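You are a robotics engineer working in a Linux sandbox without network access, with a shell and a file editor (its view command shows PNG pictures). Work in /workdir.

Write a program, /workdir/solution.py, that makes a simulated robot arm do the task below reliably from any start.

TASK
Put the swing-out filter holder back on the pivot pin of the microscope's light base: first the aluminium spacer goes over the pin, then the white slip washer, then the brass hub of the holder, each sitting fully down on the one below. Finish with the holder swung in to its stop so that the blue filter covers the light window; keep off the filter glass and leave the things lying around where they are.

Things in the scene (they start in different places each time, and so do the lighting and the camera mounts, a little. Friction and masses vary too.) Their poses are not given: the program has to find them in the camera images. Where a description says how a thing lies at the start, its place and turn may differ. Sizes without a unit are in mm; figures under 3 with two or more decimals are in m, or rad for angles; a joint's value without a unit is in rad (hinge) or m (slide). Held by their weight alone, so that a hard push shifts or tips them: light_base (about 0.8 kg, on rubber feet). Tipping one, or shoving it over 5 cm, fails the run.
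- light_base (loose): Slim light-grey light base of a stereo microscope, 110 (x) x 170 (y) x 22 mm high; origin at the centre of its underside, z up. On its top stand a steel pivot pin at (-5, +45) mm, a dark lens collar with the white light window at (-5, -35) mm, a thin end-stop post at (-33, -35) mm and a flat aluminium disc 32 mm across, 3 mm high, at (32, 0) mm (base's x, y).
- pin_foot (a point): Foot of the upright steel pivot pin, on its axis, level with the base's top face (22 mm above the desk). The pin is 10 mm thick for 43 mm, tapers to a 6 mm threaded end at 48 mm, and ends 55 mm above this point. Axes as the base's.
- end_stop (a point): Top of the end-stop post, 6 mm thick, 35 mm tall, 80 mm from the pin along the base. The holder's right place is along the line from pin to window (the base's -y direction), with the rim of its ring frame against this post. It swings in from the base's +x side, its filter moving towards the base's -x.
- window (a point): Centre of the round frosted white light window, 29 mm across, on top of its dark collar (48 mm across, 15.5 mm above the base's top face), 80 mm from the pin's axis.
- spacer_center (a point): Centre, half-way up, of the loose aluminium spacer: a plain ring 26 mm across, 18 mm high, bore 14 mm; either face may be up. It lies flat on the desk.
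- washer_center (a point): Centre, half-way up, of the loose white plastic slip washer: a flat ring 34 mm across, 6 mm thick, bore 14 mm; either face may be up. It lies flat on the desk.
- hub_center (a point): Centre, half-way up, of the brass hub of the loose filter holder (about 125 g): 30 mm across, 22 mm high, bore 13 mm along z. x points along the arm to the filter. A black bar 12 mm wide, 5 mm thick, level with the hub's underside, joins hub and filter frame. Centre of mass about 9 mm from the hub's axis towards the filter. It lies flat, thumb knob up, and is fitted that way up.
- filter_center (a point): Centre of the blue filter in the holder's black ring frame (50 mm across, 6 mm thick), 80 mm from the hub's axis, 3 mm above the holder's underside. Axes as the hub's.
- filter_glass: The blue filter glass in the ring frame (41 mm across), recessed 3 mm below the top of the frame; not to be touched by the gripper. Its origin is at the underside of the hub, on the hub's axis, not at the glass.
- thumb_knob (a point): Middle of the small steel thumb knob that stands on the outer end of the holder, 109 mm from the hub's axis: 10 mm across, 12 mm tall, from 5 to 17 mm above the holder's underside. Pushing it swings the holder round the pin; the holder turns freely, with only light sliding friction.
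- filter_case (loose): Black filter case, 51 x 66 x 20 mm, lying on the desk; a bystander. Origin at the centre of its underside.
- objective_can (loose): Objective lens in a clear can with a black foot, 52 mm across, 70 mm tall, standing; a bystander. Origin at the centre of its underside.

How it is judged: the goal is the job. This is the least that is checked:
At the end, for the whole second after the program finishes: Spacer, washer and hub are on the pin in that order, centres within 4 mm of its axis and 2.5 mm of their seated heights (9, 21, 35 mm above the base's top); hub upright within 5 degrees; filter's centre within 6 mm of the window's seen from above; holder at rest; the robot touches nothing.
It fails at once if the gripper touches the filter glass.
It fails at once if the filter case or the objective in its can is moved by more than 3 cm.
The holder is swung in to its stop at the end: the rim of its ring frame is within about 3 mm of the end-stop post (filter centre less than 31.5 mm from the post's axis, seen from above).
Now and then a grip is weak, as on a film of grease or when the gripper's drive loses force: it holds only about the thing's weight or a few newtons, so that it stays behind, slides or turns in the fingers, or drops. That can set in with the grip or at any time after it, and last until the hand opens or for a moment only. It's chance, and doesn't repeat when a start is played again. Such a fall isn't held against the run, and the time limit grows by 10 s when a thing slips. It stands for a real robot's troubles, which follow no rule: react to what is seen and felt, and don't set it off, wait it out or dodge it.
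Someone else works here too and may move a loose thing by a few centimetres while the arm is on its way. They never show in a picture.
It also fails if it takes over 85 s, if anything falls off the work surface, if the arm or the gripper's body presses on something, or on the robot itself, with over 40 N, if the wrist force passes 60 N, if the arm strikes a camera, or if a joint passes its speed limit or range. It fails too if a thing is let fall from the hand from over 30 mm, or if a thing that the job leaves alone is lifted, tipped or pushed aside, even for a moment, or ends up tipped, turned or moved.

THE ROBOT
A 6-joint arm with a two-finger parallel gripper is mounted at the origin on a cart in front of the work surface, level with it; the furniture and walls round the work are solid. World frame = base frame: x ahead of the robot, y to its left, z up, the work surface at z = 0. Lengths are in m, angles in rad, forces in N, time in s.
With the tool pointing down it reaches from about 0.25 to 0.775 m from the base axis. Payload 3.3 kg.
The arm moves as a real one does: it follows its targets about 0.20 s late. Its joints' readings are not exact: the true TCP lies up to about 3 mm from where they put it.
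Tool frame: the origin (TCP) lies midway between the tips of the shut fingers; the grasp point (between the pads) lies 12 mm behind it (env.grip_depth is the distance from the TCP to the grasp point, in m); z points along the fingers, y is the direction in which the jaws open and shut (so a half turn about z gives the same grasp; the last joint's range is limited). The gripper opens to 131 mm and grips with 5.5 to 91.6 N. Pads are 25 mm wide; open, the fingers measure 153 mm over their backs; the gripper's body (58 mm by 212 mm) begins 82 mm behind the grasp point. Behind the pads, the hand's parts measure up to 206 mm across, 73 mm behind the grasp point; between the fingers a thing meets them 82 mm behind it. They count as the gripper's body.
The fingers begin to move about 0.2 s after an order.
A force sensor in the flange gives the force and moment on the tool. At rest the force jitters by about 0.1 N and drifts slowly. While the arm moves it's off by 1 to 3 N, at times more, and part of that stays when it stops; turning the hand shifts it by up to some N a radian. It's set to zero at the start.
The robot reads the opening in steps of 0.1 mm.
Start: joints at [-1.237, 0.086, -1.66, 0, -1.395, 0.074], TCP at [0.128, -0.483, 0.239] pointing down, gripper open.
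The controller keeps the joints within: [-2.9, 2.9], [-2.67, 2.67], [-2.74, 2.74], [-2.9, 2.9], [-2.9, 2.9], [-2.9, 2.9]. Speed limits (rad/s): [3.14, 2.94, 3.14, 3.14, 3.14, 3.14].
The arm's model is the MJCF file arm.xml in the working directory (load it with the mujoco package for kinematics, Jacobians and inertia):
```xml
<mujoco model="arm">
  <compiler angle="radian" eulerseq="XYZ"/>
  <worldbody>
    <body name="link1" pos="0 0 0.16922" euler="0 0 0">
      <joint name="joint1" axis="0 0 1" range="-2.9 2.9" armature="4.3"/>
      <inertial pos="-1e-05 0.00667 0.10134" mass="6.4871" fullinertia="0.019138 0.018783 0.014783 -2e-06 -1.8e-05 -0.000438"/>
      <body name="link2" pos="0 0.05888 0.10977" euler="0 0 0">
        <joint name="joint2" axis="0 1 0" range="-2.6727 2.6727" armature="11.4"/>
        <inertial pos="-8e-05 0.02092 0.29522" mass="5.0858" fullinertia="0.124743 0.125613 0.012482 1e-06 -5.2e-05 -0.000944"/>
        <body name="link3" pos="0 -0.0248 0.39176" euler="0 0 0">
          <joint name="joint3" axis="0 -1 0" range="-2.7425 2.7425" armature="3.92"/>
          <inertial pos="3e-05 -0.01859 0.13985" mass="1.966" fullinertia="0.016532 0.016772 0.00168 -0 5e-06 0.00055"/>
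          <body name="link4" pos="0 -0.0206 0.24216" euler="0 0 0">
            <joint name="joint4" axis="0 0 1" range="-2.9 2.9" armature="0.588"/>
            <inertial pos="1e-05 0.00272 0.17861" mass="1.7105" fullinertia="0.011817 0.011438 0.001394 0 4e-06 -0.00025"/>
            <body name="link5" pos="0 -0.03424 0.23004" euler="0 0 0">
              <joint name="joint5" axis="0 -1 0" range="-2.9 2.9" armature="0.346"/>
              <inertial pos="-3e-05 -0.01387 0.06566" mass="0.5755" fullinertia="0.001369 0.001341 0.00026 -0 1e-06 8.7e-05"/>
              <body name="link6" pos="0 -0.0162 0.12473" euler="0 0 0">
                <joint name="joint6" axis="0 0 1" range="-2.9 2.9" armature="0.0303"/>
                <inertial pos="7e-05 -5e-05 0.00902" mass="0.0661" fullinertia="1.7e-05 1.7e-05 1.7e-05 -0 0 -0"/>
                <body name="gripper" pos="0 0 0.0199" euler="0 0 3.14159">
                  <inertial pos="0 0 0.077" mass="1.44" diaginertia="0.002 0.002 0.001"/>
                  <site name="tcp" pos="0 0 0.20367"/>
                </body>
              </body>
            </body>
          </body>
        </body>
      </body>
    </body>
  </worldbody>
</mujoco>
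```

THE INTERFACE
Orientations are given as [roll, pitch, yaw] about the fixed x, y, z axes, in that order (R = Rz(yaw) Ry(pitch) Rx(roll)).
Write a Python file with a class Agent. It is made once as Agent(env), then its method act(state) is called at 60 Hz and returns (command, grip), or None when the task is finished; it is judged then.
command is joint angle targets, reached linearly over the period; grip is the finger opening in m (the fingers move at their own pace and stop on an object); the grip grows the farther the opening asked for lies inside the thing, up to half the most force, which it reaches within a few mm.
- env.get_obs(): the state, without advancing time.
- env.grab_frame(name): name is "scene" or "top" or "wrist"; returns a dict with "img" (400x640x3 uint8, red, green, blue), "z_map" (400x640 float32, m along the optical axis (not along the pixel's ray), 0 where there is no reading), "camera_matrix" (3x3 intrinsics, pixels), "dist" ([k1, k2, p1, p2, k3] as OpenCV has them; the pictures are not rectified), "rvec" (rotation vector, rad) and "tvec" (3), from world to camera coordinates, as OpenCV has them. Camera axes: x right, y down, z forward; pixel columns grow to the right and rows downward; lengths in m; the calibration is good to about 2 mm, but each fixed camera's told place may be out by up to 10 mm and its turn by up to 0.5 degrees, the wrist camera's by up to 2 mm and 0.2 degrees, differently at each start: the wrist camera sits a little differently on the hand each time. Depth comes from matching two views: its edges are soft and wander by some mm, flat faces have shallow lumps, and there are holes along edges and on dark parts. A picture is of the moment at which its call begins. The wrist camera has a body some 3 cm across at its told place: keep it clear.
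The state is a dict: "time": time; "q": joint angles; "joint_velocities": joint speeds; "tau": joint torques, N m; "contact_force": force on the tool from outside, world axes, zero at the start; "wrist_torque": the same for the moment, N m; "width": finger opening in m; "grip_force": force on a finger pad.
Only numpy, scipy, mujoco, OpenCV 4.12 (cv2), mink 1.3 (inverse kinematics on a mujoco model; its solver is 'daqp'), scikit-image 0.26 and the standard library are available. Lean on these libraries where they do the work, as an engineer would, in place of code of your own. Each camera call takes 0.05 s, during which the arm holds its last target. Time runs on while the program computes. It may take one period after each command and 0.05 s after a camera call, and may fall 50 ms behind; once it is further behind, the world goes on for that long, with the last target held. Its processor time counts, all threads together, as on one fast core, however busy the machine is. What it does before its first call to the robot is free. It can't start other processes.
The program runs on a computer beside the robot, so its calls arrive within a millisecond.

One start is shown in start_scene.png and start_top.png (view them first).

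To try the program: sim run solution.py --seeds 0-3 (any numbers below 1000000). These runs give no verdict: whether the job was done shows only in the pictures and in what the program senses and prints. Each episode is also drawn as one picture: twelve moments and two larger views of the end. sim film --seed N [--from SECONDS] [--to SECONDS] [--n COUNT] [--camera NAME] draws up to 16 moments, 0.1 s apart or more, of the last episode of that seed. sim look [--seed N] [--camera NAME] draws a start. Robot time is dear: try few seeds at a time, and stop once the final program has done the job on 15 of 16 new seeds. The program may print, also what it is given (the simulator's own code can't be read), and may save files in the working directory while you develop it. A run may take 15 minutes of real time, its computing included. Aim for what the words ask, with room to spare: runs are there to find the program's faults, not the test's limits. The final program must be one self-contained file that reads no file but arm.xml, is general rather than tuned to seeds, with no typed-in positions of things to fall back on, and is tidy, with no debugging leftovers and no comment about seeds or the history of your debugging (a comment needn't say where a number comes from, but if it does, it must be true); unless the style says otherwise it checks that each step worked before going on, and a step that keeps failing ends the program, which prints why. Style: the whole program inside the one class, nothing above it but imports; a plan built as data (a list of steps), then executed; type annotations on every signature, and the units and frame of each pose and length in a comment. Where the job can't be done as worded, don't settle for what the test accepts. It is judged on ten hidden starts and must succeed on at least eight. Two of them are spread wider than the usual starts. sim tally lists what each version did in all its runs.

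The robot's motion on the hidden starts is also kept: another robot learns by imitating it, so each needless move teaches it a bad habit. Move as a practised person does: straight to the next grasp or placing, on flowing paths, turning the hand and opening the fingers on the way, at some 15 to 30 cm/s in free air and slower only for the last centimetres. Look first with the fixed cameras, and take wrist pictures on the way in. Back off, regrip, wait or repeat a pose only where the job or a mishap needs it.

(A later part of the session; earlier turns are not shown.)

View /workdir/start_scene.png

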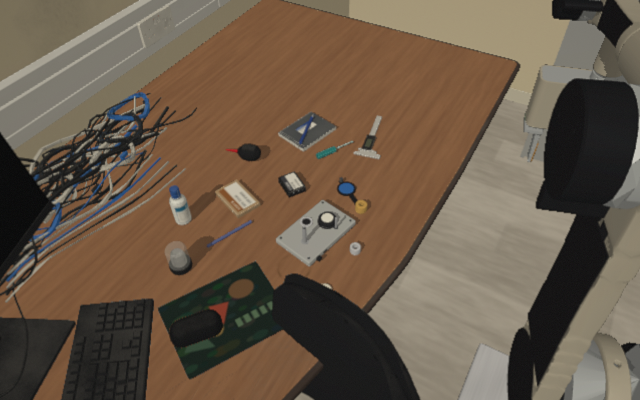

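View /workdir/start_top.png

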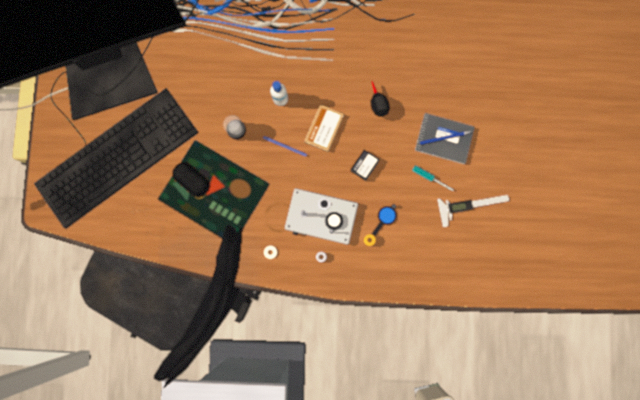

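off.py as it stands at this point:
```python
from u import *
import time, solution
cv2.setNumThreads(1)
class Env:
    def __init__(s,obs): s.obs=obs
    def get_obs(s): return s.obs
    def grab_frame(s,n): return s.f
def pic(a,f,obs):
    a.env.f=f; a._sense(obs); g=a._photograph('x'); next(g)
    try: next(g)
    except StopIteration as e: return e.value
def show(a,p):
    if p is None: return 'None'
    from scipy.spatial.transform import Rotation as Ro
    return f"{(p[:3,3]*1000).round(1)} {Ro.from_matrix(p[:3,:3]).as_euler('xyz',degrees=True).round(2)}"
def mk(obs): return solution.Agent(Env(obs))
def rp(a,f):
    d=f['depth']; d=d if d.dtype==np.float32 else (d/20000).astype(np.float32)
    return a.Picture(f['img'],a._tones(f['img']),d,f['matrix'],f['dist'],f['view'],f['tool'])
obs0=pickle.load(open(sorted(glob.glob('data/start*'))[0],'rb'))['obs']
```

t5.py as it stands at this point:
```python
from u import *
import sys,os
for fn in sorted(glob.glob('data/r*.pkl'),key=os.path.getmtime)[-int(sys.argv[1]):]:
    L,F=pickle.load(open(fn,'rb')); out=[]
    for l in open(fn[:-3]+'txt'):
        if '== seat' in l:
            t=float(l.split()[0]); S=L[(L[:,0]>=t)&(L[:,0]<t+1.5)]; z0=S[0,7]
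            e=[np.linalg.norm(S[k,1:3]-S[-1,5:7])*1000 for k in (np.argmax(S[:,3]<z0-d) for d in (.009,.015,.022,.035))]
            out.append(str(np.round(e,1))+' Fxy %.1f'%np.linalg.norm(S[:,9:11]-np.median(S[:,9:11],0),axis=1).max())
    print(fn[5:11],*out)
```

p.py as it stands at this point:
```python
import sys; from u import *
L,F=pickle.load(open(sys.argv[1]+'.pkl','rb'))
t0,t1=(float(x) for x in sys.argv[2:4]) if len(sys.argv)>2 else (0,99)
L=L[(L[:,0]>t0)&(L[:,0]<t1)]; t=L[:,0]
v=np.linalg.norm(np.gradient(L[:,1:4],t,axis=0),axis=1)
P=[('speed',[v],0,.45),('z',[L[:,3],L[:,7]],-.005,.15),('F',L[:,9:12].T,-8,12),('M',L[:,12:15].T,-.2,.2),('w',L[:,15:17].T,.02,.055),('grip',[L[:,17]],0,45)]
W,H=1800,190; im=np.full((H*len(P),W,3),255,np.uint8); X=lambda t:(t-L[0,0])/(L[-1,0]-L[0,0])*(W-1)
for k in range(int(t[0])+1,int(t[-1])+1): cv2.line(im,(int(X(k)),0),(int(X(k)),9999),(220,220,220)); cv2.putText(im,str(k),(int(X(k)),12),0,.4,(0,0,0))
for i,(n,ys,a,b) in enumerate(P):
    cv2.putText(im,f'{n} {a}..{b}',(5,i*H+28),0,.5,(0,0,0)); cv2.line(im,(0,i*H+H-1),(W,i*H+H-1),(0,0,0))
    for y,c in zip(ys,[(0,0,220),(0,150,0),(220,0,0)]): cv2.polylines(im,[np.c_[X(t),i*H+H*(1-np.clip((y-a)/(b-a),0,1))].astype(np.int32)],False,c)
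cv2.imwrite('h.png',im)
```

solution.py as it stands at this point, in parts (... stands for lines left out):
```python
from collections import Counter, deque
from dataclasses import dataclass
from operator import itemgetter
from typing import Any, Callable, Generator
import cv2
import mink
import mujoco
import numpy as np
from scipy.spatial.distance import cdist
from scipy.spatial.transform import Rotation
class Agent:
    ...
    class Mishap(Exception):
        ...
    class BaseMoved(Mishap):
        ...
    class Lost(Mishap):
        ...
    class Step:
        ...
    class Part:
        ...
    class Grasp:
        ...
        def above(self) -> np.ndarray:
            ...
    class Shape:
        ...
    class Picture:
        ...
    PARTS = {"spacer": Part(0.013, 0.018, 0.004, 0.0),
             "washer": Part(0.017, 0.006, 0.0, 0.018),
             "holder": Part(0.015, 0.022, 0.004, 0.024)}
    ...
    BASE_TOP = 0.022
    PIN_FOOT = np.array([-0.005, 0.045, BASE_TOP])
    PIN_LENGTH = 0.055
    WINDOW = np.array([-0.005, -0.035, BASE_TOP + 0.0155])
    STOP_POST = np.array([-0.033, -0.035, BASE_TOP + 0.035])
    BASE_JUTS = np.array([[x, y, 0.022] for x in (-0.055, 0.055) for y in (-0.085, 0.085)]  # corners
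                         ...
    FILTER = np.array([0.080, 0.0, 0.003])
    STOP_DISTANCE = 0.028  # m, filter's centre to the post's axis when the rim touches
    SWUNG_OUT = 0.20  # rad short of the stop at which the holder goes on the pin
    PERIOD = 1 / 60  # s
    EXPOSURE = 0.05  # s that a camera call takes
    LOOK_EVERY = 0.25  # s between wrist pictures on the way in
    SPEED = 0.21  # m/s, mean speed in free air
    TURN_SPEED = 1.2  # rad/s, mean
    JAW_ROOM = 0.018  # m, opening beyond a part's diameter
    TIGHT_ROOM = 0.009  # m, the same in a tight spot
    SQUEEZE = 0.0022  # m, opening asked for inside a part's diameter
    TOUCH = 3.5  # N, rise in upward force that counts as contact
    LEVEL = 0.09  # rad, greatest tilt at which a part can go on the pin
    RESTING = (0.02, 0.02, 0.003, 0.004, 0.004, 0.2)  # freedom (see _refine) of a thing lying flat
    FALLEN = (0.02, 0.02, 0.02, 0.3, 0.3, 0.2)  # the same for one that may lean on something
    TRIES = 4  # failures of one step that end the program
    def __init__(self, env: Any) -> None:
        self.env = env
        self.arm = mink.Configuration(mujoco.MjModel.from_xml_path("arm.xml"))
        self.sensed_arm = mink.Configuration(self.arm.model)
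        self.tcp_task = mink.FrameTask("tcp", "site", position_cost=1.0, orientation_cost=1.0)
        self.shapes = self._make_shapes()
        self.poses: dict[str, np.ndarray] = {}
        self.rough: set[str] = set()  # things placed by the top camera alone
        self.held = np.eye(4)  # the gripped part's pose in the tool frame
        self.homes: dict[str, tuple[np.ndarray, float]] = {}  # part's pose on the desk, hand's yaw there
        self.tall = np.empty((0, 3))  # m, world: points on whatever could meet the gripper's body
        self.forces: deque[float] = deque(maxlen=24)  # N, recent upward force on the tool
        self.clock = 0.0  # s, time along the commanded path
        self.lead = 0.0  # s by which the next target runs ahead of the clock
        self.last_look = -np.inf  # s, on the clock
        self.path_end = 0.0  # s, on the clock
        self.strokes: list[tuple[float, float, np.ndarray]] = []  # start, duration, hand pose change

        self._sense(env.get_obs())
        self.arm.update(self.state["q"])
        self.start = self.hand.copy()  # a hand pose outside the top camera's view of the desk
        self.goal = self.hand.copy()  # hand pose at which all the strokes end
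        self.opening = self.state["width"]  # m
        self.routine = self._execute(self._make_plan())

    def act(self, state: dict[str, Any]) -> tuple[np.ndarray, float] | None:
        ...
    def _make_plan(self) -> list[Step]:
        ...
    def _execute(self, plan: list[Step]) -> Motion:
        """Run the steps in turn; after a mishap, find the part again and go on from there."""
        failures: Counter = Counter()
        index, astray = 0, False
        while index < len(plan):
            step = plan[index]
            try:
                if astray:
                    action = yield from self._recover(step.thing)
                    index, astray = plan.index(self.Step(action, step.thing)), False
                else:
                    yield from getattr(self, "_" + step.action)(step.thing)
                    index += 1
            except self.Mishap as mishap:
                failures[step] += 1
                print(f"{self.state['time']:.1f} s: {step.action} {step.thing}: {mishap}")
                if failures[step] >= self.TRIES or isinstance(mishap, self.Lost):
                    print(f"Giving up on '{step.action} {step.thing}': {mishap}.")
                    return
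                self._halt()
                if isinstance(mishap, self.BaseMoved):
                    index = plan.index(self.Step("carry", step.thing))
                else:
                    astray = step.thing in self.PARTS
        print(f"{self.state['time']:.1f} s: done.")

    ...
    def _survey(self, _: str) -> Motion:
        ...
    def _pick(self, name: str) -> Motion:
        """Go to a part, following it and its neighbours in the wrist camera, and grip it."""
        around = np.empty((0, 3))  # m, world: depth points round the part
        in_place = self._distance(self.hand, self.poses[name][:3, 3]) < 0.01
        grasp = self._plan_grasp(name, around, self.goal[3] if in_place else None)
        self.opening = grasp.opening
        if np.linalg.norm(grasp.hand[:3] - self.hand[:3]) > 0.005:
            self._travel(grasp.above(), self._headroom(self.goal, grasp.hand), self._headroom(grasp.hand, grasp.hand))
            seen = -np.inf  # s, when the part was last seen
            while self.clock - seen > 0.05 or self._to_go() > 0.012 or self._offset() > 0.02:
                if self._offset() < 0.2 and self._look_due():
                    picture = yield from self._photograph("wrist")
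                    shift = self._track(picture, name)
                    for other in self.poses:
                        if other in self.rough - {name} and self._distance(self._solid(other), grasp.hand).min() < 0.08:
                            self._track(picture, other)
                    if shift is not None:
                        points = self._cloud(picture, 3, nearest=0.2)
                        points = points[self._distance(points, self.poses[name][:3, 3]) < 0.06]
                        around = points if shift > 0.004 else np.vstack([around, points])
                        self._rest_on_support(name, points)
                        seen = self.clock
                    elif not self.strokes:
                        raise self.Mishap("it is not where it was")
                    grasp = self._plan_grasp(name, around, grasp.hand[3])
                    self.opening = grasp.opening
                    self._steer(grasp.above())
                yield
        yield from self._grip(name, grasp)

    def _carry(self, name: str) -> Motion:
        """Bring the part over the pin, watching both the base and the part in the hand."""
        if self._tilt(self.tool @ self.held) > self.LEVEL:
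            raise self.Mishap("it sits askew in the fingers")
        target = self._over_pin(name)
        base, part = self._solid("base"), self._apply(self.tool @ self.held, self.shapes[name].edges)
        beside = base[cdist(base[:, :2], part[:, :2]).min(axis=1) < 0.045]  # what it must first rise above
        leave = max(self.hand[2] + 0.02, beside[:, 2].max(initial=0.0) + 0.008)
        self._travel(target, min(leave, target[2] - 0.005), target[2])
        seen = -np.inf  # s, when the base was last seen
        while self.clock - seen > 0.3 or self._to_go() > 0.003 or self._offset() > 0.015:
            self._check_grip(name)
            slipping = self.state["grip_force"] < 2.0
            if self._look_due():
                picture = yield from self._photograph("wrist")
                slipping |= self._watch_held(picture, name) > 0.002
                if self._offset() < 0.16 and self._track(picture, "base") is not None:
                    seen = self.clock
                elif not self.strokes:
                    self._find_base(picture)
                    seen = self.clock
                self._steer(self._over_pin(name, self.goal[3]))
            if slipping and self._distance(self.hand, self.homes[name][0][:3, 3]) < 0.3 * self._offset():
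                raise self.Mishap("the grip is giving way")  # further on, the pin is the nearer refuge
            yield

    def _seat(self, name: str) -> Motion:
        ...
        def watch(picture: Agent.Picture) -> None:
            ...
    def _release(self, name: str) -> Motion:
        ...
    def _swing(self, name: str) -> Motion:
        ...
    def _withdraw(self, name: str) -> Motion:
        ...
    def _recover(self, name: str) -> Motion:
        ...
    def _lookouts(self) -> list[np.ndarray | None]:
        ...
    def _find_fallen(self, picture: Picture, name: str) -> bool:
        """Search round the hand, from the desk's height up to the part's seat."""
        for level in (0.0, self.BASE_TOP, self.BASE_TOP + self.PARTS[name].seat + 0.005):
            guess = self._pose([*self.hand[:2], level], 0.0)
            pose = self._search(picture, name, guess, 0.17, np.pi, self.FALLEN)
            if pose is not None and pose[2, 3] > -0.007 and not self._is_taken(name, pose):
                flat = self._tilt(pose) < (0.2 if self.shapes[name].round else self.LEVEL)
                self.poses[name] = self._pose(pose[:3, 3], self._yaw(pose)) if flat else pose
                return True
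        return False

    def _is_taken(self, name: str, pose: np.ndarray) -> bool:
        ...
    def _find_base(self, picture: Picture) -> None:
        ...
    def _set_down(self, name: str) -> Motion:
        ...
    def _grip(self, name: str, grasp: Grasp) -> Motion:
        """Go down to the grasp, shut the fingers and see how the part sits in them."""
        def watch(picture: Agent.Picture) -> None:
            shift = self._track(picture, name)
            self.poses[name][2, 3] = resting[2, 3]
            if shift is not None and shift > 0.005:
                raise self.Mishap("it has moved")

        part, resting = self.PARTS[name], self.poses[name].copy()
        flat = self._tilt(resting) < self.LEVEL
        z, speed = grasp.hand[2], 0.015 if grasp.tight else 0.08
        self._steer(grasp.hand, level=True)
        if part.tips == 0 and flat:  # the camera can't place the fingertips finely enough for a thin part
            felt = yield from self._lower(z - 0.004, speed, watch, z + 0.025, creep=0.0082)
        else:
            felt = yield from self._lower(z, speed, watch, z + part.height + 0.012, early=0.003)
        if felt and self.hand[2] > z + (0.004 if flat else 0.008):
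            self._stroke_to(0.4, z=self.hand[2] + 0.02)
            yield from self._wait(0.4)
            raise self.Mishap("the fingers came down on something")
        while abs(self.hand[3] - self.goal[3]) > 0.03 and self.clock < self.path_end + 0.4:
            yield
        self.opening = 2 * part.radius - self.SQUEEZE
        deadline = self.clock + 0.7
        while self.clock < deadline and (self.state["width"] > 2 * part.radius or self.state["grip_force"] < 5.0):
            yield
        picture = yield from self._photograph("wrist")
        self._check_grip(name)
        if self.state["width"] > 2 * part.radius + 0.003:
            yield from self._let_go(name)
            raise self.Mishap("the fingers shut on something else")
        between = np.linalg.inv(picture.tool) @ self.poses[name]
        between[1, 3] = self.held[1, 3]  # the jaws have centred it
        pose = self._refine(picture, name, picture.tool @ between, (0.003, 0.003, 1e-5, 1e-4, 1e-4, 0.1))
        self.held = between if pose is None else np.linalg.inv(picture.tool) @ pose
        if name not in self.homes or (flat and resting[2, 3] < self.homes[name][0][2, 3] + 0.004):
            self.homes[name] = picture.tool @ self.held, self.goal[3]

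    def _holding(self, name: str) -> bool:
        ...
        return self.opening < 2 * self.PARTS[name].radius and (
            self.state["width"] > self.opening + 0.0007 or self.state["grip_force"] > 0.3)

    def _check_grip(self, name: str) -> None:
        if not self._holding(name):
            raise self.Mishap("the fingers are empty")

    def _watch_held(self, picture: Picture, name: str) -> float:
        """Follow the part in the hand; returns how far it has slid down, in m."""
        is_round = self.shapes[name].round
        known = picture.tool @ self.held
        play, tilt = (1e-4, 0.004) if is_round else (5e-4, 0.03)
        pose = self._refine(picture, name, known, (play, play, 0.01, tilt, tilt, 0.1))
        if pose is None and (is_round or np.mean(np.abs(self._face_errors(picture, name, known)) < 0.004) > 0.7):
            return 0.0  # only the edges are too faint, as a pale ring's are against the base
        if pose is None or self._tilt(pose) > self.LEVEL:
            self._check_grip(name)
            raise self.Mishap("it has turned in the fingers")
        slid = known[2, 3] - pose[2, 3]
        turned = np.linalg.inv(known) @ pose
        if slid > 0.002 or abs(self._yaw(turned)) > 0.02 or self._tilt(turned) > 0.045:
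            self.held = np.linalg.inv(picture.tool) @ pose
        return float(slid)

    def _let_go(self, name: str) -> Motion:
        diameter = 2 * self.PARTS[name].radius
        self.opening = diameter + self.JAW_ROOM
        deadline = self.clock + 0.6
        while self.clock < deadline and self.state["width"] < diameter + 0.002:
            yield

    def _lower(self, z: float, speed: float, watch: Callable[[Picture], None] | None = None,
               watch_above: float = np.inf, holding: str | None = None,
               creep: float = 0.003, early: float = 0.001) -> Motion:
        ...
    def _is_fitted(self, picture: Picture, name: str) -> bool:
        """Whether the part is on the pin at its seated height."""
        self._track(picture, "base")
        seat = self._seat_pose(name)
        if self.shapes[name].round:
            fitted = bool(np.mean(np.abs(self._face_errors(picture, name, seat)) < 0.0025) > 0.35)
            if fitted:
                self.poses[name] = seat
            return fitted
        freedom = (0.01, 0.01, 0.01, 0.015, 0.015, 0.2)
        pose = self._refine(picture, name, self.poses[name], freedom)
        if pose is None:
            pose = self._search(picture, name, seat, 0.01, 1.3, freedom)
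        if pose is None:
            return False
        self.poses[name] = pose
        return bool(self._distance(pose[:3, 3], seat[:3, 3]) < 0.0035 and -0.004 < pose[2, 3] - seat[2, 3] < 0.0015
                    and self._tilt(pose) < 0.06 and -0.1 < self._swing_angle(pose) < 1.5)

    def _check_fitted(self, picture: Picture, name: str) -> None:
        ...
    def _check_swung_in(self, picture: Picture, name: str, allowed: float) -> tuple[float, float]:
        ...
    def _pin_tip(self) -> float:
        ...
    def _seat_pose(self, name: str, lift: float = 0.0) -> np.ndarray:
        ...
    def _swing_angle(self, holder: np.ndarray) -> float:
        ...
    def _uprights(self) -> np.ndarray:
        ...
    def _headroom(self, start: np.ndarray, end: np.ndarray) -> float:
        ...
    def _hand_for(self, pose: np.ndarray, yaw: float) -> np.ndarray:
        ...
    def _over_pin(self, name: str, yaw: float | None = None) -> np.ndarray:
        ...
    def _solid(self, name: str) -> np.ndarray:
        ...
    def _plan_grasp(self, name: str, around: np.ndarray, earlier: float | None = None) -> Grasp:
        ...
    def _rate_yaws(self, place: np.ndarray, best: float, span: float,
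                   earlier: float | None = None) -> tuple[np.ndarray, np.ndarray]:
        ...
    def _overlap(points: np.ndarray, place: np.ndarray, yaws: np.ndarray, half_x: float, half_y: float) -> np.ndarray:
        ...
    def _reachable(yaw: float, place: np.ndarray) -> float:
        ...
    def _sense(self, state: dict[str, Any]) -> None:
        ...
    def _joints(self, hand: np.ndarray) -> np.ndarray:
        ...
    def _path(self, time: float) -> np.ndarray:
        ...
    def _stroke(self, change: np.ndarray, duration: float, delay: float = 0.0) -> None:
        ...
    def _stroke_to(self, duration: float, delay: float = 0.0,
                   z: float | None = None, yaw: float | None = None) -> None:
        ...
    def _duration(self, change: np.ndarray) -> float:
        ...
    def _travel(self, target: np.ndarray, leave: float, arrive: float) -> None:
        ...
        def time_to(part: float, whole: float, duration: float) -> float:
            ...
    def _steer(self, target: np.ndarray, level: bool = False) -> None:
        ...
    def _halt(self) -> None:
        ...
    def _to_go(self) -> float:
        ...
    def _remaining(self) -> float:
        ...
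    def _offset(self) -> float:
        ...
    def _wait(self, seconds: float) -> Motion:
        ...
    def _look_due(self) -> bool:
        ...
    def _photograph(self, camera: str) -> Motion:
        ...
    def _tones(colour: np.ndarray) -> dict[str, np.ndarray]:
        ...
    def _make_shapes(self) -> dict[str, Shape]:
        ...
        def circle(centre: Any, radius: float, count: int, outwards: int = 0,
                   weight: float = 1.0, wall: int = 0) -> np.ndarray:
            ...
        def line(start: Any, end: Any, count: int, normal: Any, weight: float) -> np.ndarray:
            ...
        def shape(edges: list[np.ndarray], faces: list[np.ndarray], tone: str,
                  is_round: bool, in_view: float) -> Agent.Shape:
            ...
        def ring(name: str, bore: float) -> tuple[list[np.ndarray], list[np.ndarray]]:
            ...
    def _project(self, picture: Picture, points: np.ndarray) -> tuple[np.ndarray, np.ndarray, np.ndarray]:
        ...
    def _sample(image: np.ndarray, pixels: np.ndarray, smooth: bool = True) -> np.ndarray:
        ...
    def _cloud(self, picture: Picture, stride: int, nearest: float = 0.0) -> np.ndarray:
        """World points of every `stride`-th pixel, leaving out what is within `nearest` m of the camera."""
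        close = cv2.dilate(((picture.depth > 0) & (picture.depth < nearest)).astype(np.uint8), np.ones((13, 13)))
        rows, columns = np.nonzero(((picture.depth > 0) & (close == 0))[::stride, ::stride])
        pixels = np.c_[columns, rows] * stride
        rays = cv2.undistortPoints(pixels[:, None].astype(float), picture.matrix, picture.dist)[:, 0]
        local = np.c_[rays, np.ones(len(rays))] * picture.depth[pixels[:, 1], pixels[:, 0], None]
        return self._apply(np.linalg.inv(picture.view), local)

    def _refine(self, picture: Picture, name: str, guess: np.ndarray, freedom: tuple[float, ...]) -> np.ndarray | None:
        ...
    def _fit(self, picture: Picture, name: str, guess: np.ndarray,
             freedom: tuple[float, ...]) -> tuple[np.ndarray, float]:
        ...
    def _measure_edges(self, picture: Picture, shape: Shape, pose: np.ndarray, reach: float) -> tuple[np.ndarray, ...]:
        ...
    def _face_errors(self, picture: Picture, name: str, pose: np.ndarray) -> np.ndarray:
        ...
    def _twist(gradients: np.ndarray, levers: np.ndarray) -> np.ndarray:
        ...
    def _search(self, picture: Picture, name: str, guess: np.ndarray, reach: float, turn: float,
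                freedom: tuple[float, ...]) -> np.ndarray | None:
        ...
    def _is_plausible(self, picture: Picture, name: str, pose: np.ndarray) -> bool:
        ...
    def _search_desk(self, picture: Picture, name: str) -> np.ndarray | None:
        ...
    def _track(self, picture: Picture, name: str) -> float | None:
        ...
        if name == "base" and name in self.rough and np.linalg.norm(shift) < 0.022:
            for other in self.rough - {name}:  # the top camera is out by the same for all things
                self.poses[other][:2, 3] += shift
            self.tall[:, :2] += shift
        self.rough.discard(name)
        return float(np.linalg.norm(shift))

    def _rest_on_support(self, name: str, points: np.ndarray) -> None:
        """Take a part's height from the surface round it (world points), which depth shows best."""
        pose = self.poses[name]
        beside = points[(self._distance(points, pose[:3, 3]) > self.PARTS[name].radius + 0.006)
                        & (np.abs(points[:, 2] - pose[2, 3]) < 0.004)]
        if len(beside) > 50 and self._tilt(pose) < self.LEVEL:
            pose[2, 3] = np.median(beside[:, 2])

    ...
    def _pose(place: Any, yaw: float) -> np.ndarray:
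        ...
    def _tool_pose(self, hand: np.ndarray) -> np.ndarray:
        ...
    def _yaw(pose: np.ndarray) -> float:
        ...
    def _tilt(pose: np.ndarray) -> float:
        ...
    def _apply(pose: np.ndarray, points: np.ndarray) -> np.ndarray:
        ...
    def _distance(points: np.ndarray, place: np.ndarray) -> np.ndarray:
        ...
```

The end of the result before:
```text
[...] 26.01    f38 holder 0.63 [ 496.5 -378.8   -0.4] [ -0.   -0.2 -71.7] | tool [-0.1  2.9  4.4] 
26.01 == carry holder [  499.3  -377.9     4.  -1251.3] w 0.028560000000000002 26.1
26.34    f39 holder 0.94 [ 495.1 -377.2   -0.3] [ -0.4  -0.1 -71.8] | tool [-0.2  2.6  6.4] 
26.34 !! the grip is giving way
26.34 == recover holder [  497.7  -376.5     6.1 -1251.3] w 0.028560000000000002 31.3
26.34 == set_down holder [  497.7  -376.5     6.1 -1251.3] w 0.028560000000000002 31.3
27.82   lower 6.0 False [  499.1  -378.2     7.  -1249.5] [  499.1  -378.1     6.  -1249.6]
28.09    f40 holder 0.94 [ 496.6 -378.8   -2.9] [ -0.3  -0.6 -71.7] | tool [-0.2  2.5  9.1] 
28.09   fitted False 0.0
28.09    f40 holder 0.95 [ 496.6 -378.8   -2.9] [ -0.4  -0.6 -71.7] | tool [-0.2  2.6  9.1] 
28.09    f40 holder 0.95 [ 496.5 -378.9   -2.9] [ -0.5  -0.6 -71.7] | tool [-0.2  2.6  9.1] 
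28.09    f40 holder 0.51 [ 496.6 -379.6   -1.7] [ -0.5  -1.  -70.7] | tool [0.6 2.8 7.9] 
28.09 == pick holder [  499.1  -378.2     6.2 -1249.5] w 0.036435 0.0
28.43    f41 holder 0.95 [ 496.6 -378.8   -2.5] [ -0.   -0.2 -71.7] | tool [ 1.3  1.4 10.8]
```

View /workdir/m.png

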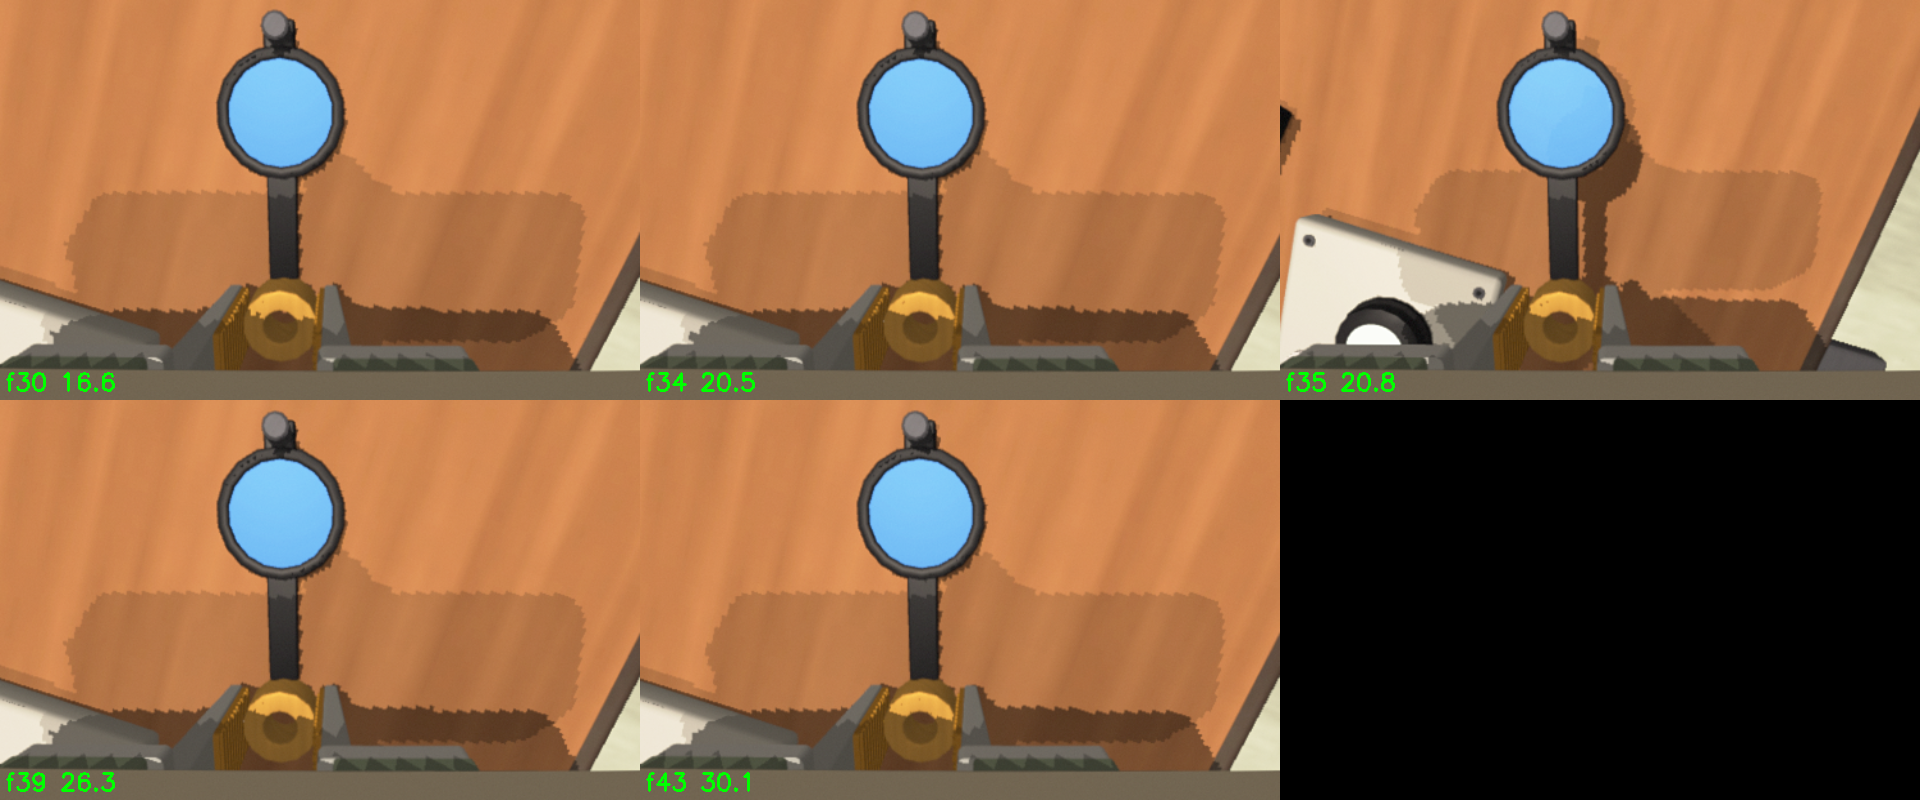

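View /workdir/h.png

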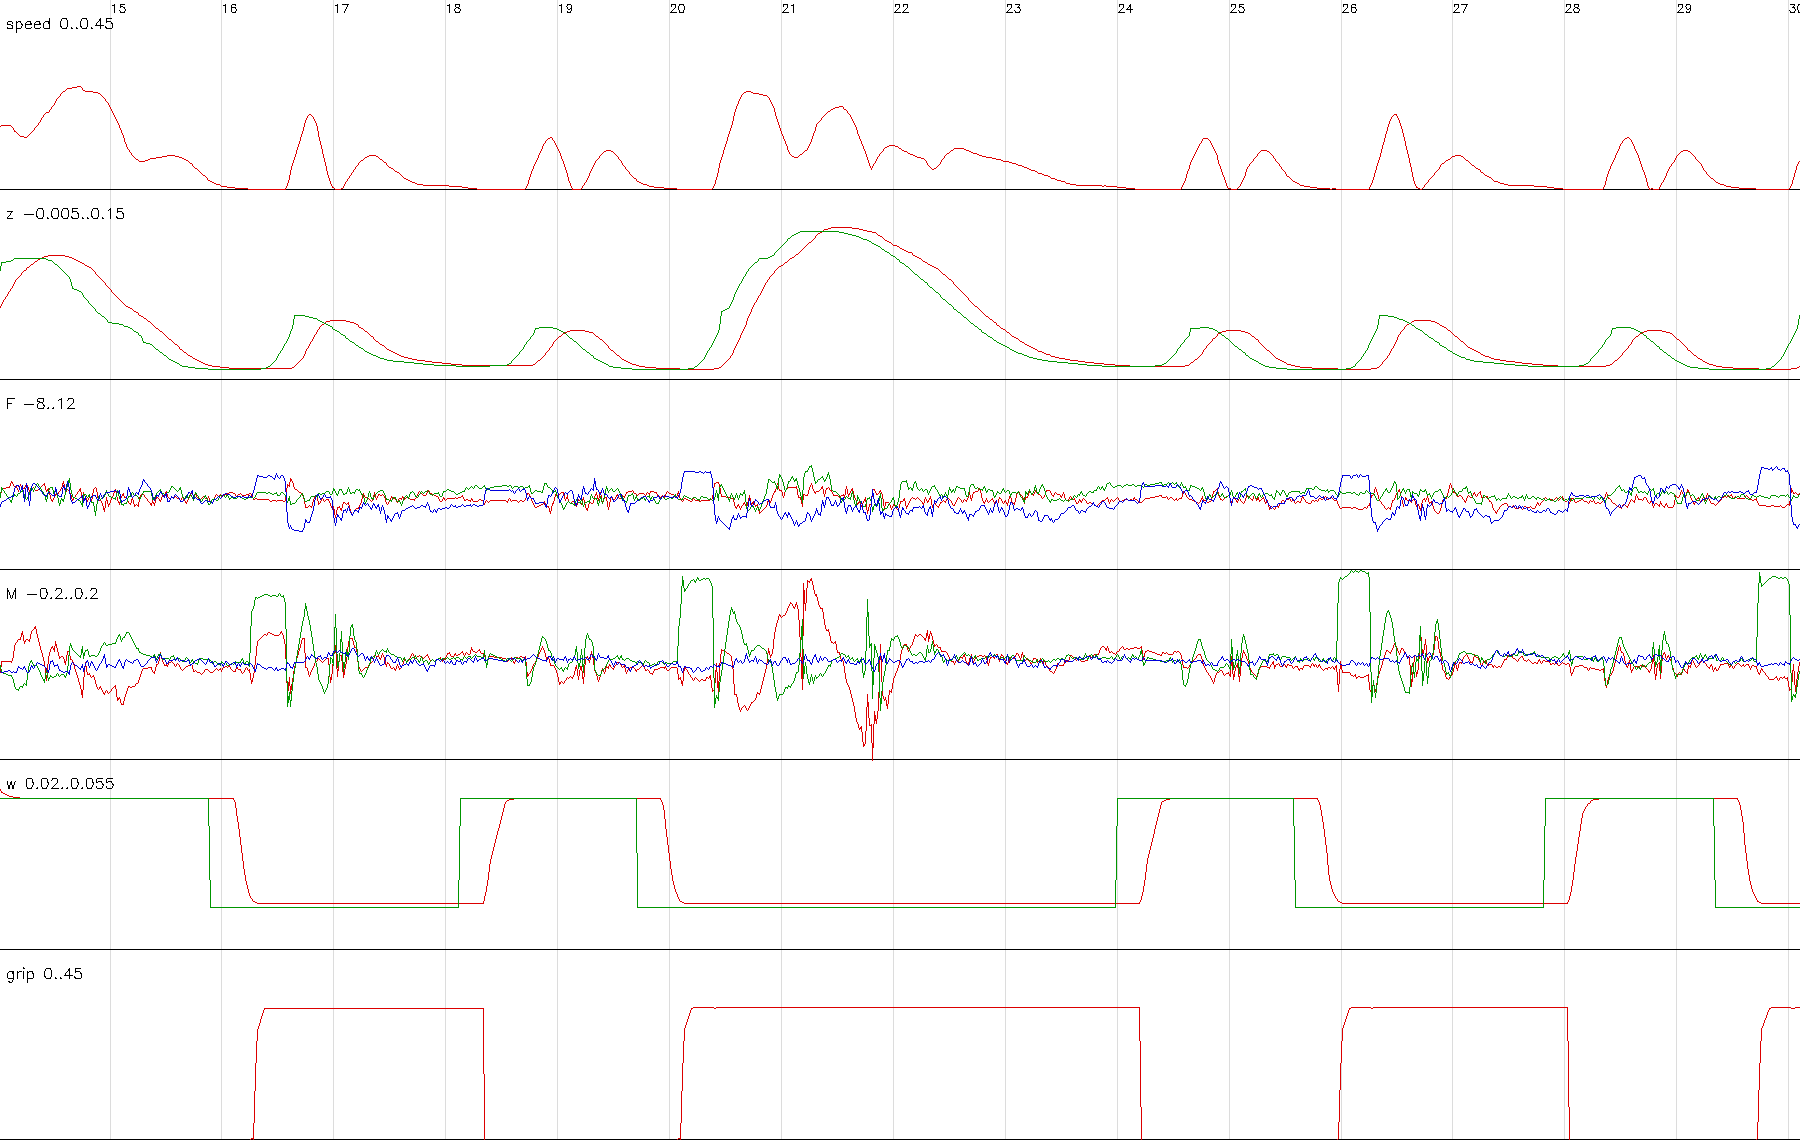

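```bash
cd /workdir; python3 - <<'E'
s=open('solution.py').read()
def rep(a,b):
    global s
    assert s.count(a)==1,(s.count(a),a); s=s.replace(a,b)
def between(a,b,new):
    global s
    i=s.index(a); j=s.index(b,i); s=s[:i]+new+s[j:]
rep("        self.homes: dict","        self.reads_low = 0.0  # m by which a fit underrates the gripped part's height\n        self.failures: Counter[Agent.Step] = Counter()\n        self.homes: dict")
rep("        failures: Counter = Counter()\n","")
rep("                failures[step] += 1","                self.failures[step] += 1"); rep("if failures[step]","if self.failures[step]")
rep('''        self.held = between if pose is None else np.linalg.inv(picture.tool) @ pose
''','''        self.held = between if pose is None else np.linalg.inv(picture.tool) @ pose
        pose = self._see_held(picture, name)
        self.reads_low = 0.0 if pose is None else (picture.tool @ self.held)[2, 3] - pose[2, 3]
''')
between("    def _watch_held(","    def _let_go(",'''    def _see_held(self, picture: Picture, name: str) -> np.ndarray | None:
        """Fit the pose of the part in the hand, which may have slid down or turned."""
        play, tilt = (1e-4, 0.004) if self.shapes[name].round else (5e-4, 0.03)  # m, rad
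        return self._refine(picture, name, picture.tool @ self.held, (play, play, 0.01, tilt, tilt, 0.1))

    def _watch_held(self, picture: Picture, name: str) -> bool:
        """Follow the part in the hand; returns whether it has slid down."""
        known, pose = picture.tool @ self.held, self._see_held(picture, name)
        if pose is None and (self.shapes[name].round
                             or np.mean(np.abs(self._face_errors(picture, name, known)) < 0.004) > 0.7):
            return False  # only the edges are too faint, as a pale ring's are against the base
        if pose is None or self._tilt(pose) > self.LEVEL:
            self._check_grip(name)
            raise self.Mishap("it has turned in the fingers")
        pose[2, 3] += self.reads_low
        slid, turned = known[2, 3] - pose[2, 3] > 0.003, np.linalg.inv(known) @ pose
        if slid or abs(self._yaw(turned)) > 0.02 or self._tilt(turned) > 0.045:
            self.held = np.linalg.inv(picture.tool) @ pose
        return bool(slid)

''')
rep("slipping |= self._watch_held(picture, name) > 0.002","slipping |= self._watch_held(picture, name)")
rep('''            if slipping and self._distance(self.hand, self.homes[name][0][:3, 3]) < 0.3 * self._offset():
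                raise self.Mishap("the grip is giving way")  # further on, the pin is the nearer refuge
''','''            # Regrip a slipping part while it is still near its place; further on, the pin is the better refuge.
            near_home = self._distance(self.hand, self.homes[name][0][:3, 3]) < 0.3 * self._offset()
            if slipping and near_home and self.failures[self.Step("carry", name)] < 2:
                raise self.Mishap("the grip is giving way")
''')
rep('''        return bool(self._distance(pose[:3, 3], seat[:3, 3]) < 0.0035 and -0.004 < pose[2, 3] - seat[2, 3] < 0.0015
''','''        proud = pose[2, 3] + self.reads_low - seat[2, 3]
        return bool(self._distance(pose[:3, 3], seat[:3, 3]) < 0.0035 and -0.004 < proud < 0.0022
''')
rep('''        if np.linalg.norm(grasp.hand[:3] - self.hand[:3]) > 0.005:
''','''        if self._distance(grasp.hand, self.goal) > 0.005 or self.goal[2] > grasp.hover:
''')
rep('''if flat else pose
                return True''','''if flat else pose
                self._rest_on_support(name, self._points_round(picture, name))
                return True''')
rep('''                        points = self._cloud(picture, 3, nearest=0.2)
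                        points = points[self._distance(points, self.poses[name][:3, 3]) < 0.06]
''','''                        points = self._points_round(picture, name)
''')
rep('''    def _rest_on_support(''','''    def _points_round(self, picture: Picture, name: str) -> np.ndarray:
        """World points of a wrist picture round a part, without the hand's own."""
        points = self._cloud(picture, 3, nearest=0.185)
        return points[self._distance(points, self.poses[name][:3, 3]) < 0.06]

    def _rest_on_support(''')
s=s.replace("nearest=0.185","nearest=0.2")
rep("        rows, columns = np.nonzero(((picture.depth > 0) & (close == 0))[::stride, ::stride])\n","        rows, columns = np.nonzero(((picture.depth > 0) & (close == 0))[::stride, ::stride])\n        if len(rows) == 0:\n            return np.empty((0, 3))\n")
rep("        self.failures: Counter[Agent.Step] = Counter()\n","        self.failures: Counter[Agent.Step] = Counter()\n")
open('solution.py','w').write(s)
E
awk 'length>120{print FNR": "$0}' solution.py
cat > t6.py <<'E'
from off import *
import re
a=mk(obs0)
for fn in sorted(glob.glob('data/r*.txt')):
    if not glob.glob(fn[:-3]+'pkl'): continue
    T=open(fn).read(); out=[]
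    for n in ('spacer','washer','holder'):
        m=re.search(r'== carry %s(.*?)== (seat|recover)'%n,T,re.S)
        if m: out.append(n[0]+' '+' '.join(f"{z.split()[-1]}({q})" for q,z in re.findall(r'f\d+ %s (\S+) .*tool \[(.*?)\]'%n,m.group(1))))
    print(fn[5:10],' | '.join(out)); print('    ',re.findall(r'fitted (\w+ \S+)',T), re.findall(r'holder (\S+) \[(.*?)\]',T)[-1], re.findall(r'base (\S+) \[(.*?)\]',T)[-1])
E
python3 t6.py; python3 t5.py 8; python3 p.py data/r181287994492
```

View /workdir/h.png

```text
698:             self._stroke(change, max(self._duration(change * [1.5, 1.5, 1.5, 1]) - 0.05, 0 if level else 0.5 * self._remaining()))
r1275 s 4.4(1.03) 4.4(0.81) 4.5(0.87) | w -1.3(0.97) -1.2(1.03) -1.2(0.98) | h 6.6(0.93)
     ['True 0.79', 'True 0.88', 'False 0.0', 'False 0.0', 'False 0.0'] ('0.93', ' 494.9 -377.6   -0.4') ('0.91', ' 598.4 -267.4   -0.7')
r1324 s 4.3(1.14) 4.3(1.12) 4.4(0.9) | w 1.3(1.13) 1.3(1.12) 1.3(1.13) 1.6(1.02) 1.4(1.03) | h 4.9(0.94) 4.5(0.91) 4.8(0.9) 4.9(0.93)
     ['True 0.79', 'True 0.83', 'True 0.88', 'True 0.88'] ('0.99', ' 549.5 -150.8   42.1') ('0.69', ' 556.7 -195.1   -2.2')
r1445 s 4.6(1.05) 4.6(1.02) 4.6(1.04) 4.8(0.63) | w -0.3(1.17) -0.4(1.09) -0.3(1.12) -0.4(1.02) | h 5.9(0.91) 5.8(0.95) 5.9(0.95) 5.8(0.91) 6.3(0.95)
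     ['True 0.79', 'True 0.79', 'True 0.85', 'True 0.83'] ('0.98', ' 640.9 -199.8   43. ') ('0.8', ' 645.5 -245.3   -1.5')
r1538 s 4.4(1.1) 4.3(1.08) 4.2(0.88) 4.4(0.82) | w -0.2(1.14) -0.1(1.13) -0.2(0.97) 0.1(0.94) -0.1(1.02) | h 5.2(0.93) 4.1(0.79) 4.5(0.8) 5.4(0.89) 4.4(0.84)
     ['True 0.79', 'True 0.88', 'True 0.9', 'True 0.85'] ('0.96', ' 577.6 -116.2   43.4') ('0.76', ' 577.1 -161.1   -0.9')
r1812 s 4.6(0.99) 4.6(0.79) 4.6(0.8) 4.6(0.84) | w 0.8(1.08) 0.9(1.08) 1.(1.02) 0.8(0.55) 0.7(0.75) | h 5.8(0.92) 5.9(0.86) 4.5(0.75) 4.7(0.74) 4.9(0.8)
     ['True 0.79', 'True 0.79', 'True 0.9', 'True 0.85'] ('0.91', ' 612.6 -166.    41.8') ('0.92', ' 628.9 -207.8   -2.7')
r1844 s 4.3(1.14) 4.4(0.91) 4.4(0.93) | w 0.9(1.09) 1.(1.08) 0.9(1.08) 1.1(0.99) | h 4.6(0.93) 4.6(0.93) 4.5(0.92) 4.7(0.92)
     ['True 0.75', 'True 0.83', 'True 0.88', 'True 0.88'] ('0.98', ' 626.5 -219.3   42.1') ('0.69', ' 632.2 -263.8   -2.3')
r1920 s 4.4(1.04) 4.4(1.06) 4.4(0.95) 4.(0.62) | w 1.5(1.05) 1.5(1.09) 1.4(0.81) | h 5.2(0.93) 5.3(0.92) 5.(0.92) 5.1(0.89) 4.4(0.75)
     ['True 0.79', 'True 0.79', 'True 0.88', 'True 0.88'] ('0.93', ' 534.4 -164.7   41.8') ('0.75', ' 536.8 -209.8   -2.5')
r1996 s 4.4(1.07) 4.4(0.83) 4.5(1.07) 4.6(1.01) | w 1.5(1.15) 1.5(1.16) 1.9(0.73) | h 5.5(0.92) 5.1(0.88) 4.9(0.82) 5.9(0.89)
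     ['True 0.79', 'True 0.88', 'True 0.88', 'True 0.85'] ('0.97', ' 597.9 -187.3   41. ') ('0.77', ' 603.4 -232.1   -3. ')
r12758 [1.5 1.6 0.5 0.1] Fxy 1.1 [1.  1.8 0.8 0.1] Fxy 1.1
r13249 [2.  1.1 0.5 0.4] Fxy 1.7 [2.4 1.4 0.7 0.6] Fxy 1.2 [1.8 1.4 1.3 1.3] Fxy 1.3
r14455 [1.7 0.7 0.2 0.1] Fxy 1.2 [1.9 1.9 0.7 0.1] Fxy 1.4 [2.  1.1 0.7 0.6] Fxy 1.5
r15382 [2.7 1.3 0.5 0.3] Fxy 1.4 [1.8 0.9 0.2 0.1] Fxy 1.5 [2.1 1.5 1.4 1.4] Fxy 1.6
r18128 [1.6 1.5 0.6 0.1] Fxy 1.5 [1.8 1.3 0.4 0.1] Fxy 1.1 [2.  1.2 0.4 0.1] Fxy 1.9
r18442 [1.5 1.4 0.5 0.1] Fxy 1.2 [1.1 1.5 0.6 0. ] Fxy 1.6 [1.7 1.1 0.3 0.1] Fxy 1.5
r19203 [2.  1.2 0.4 0.1] Fxy 1.6 [1.3 1.8 0.8 0.1] Fxy 1.7 [0.9 0.4 0.  0.1] Fxy 1.3
r19968 [1.4 1.6 0.6 0.1] Fxy 1.4 [1.8 1.1 0.3 0. ] Fxy 1.5 [1.7 0.9 0.2 0.1] Fxy 1.6
```

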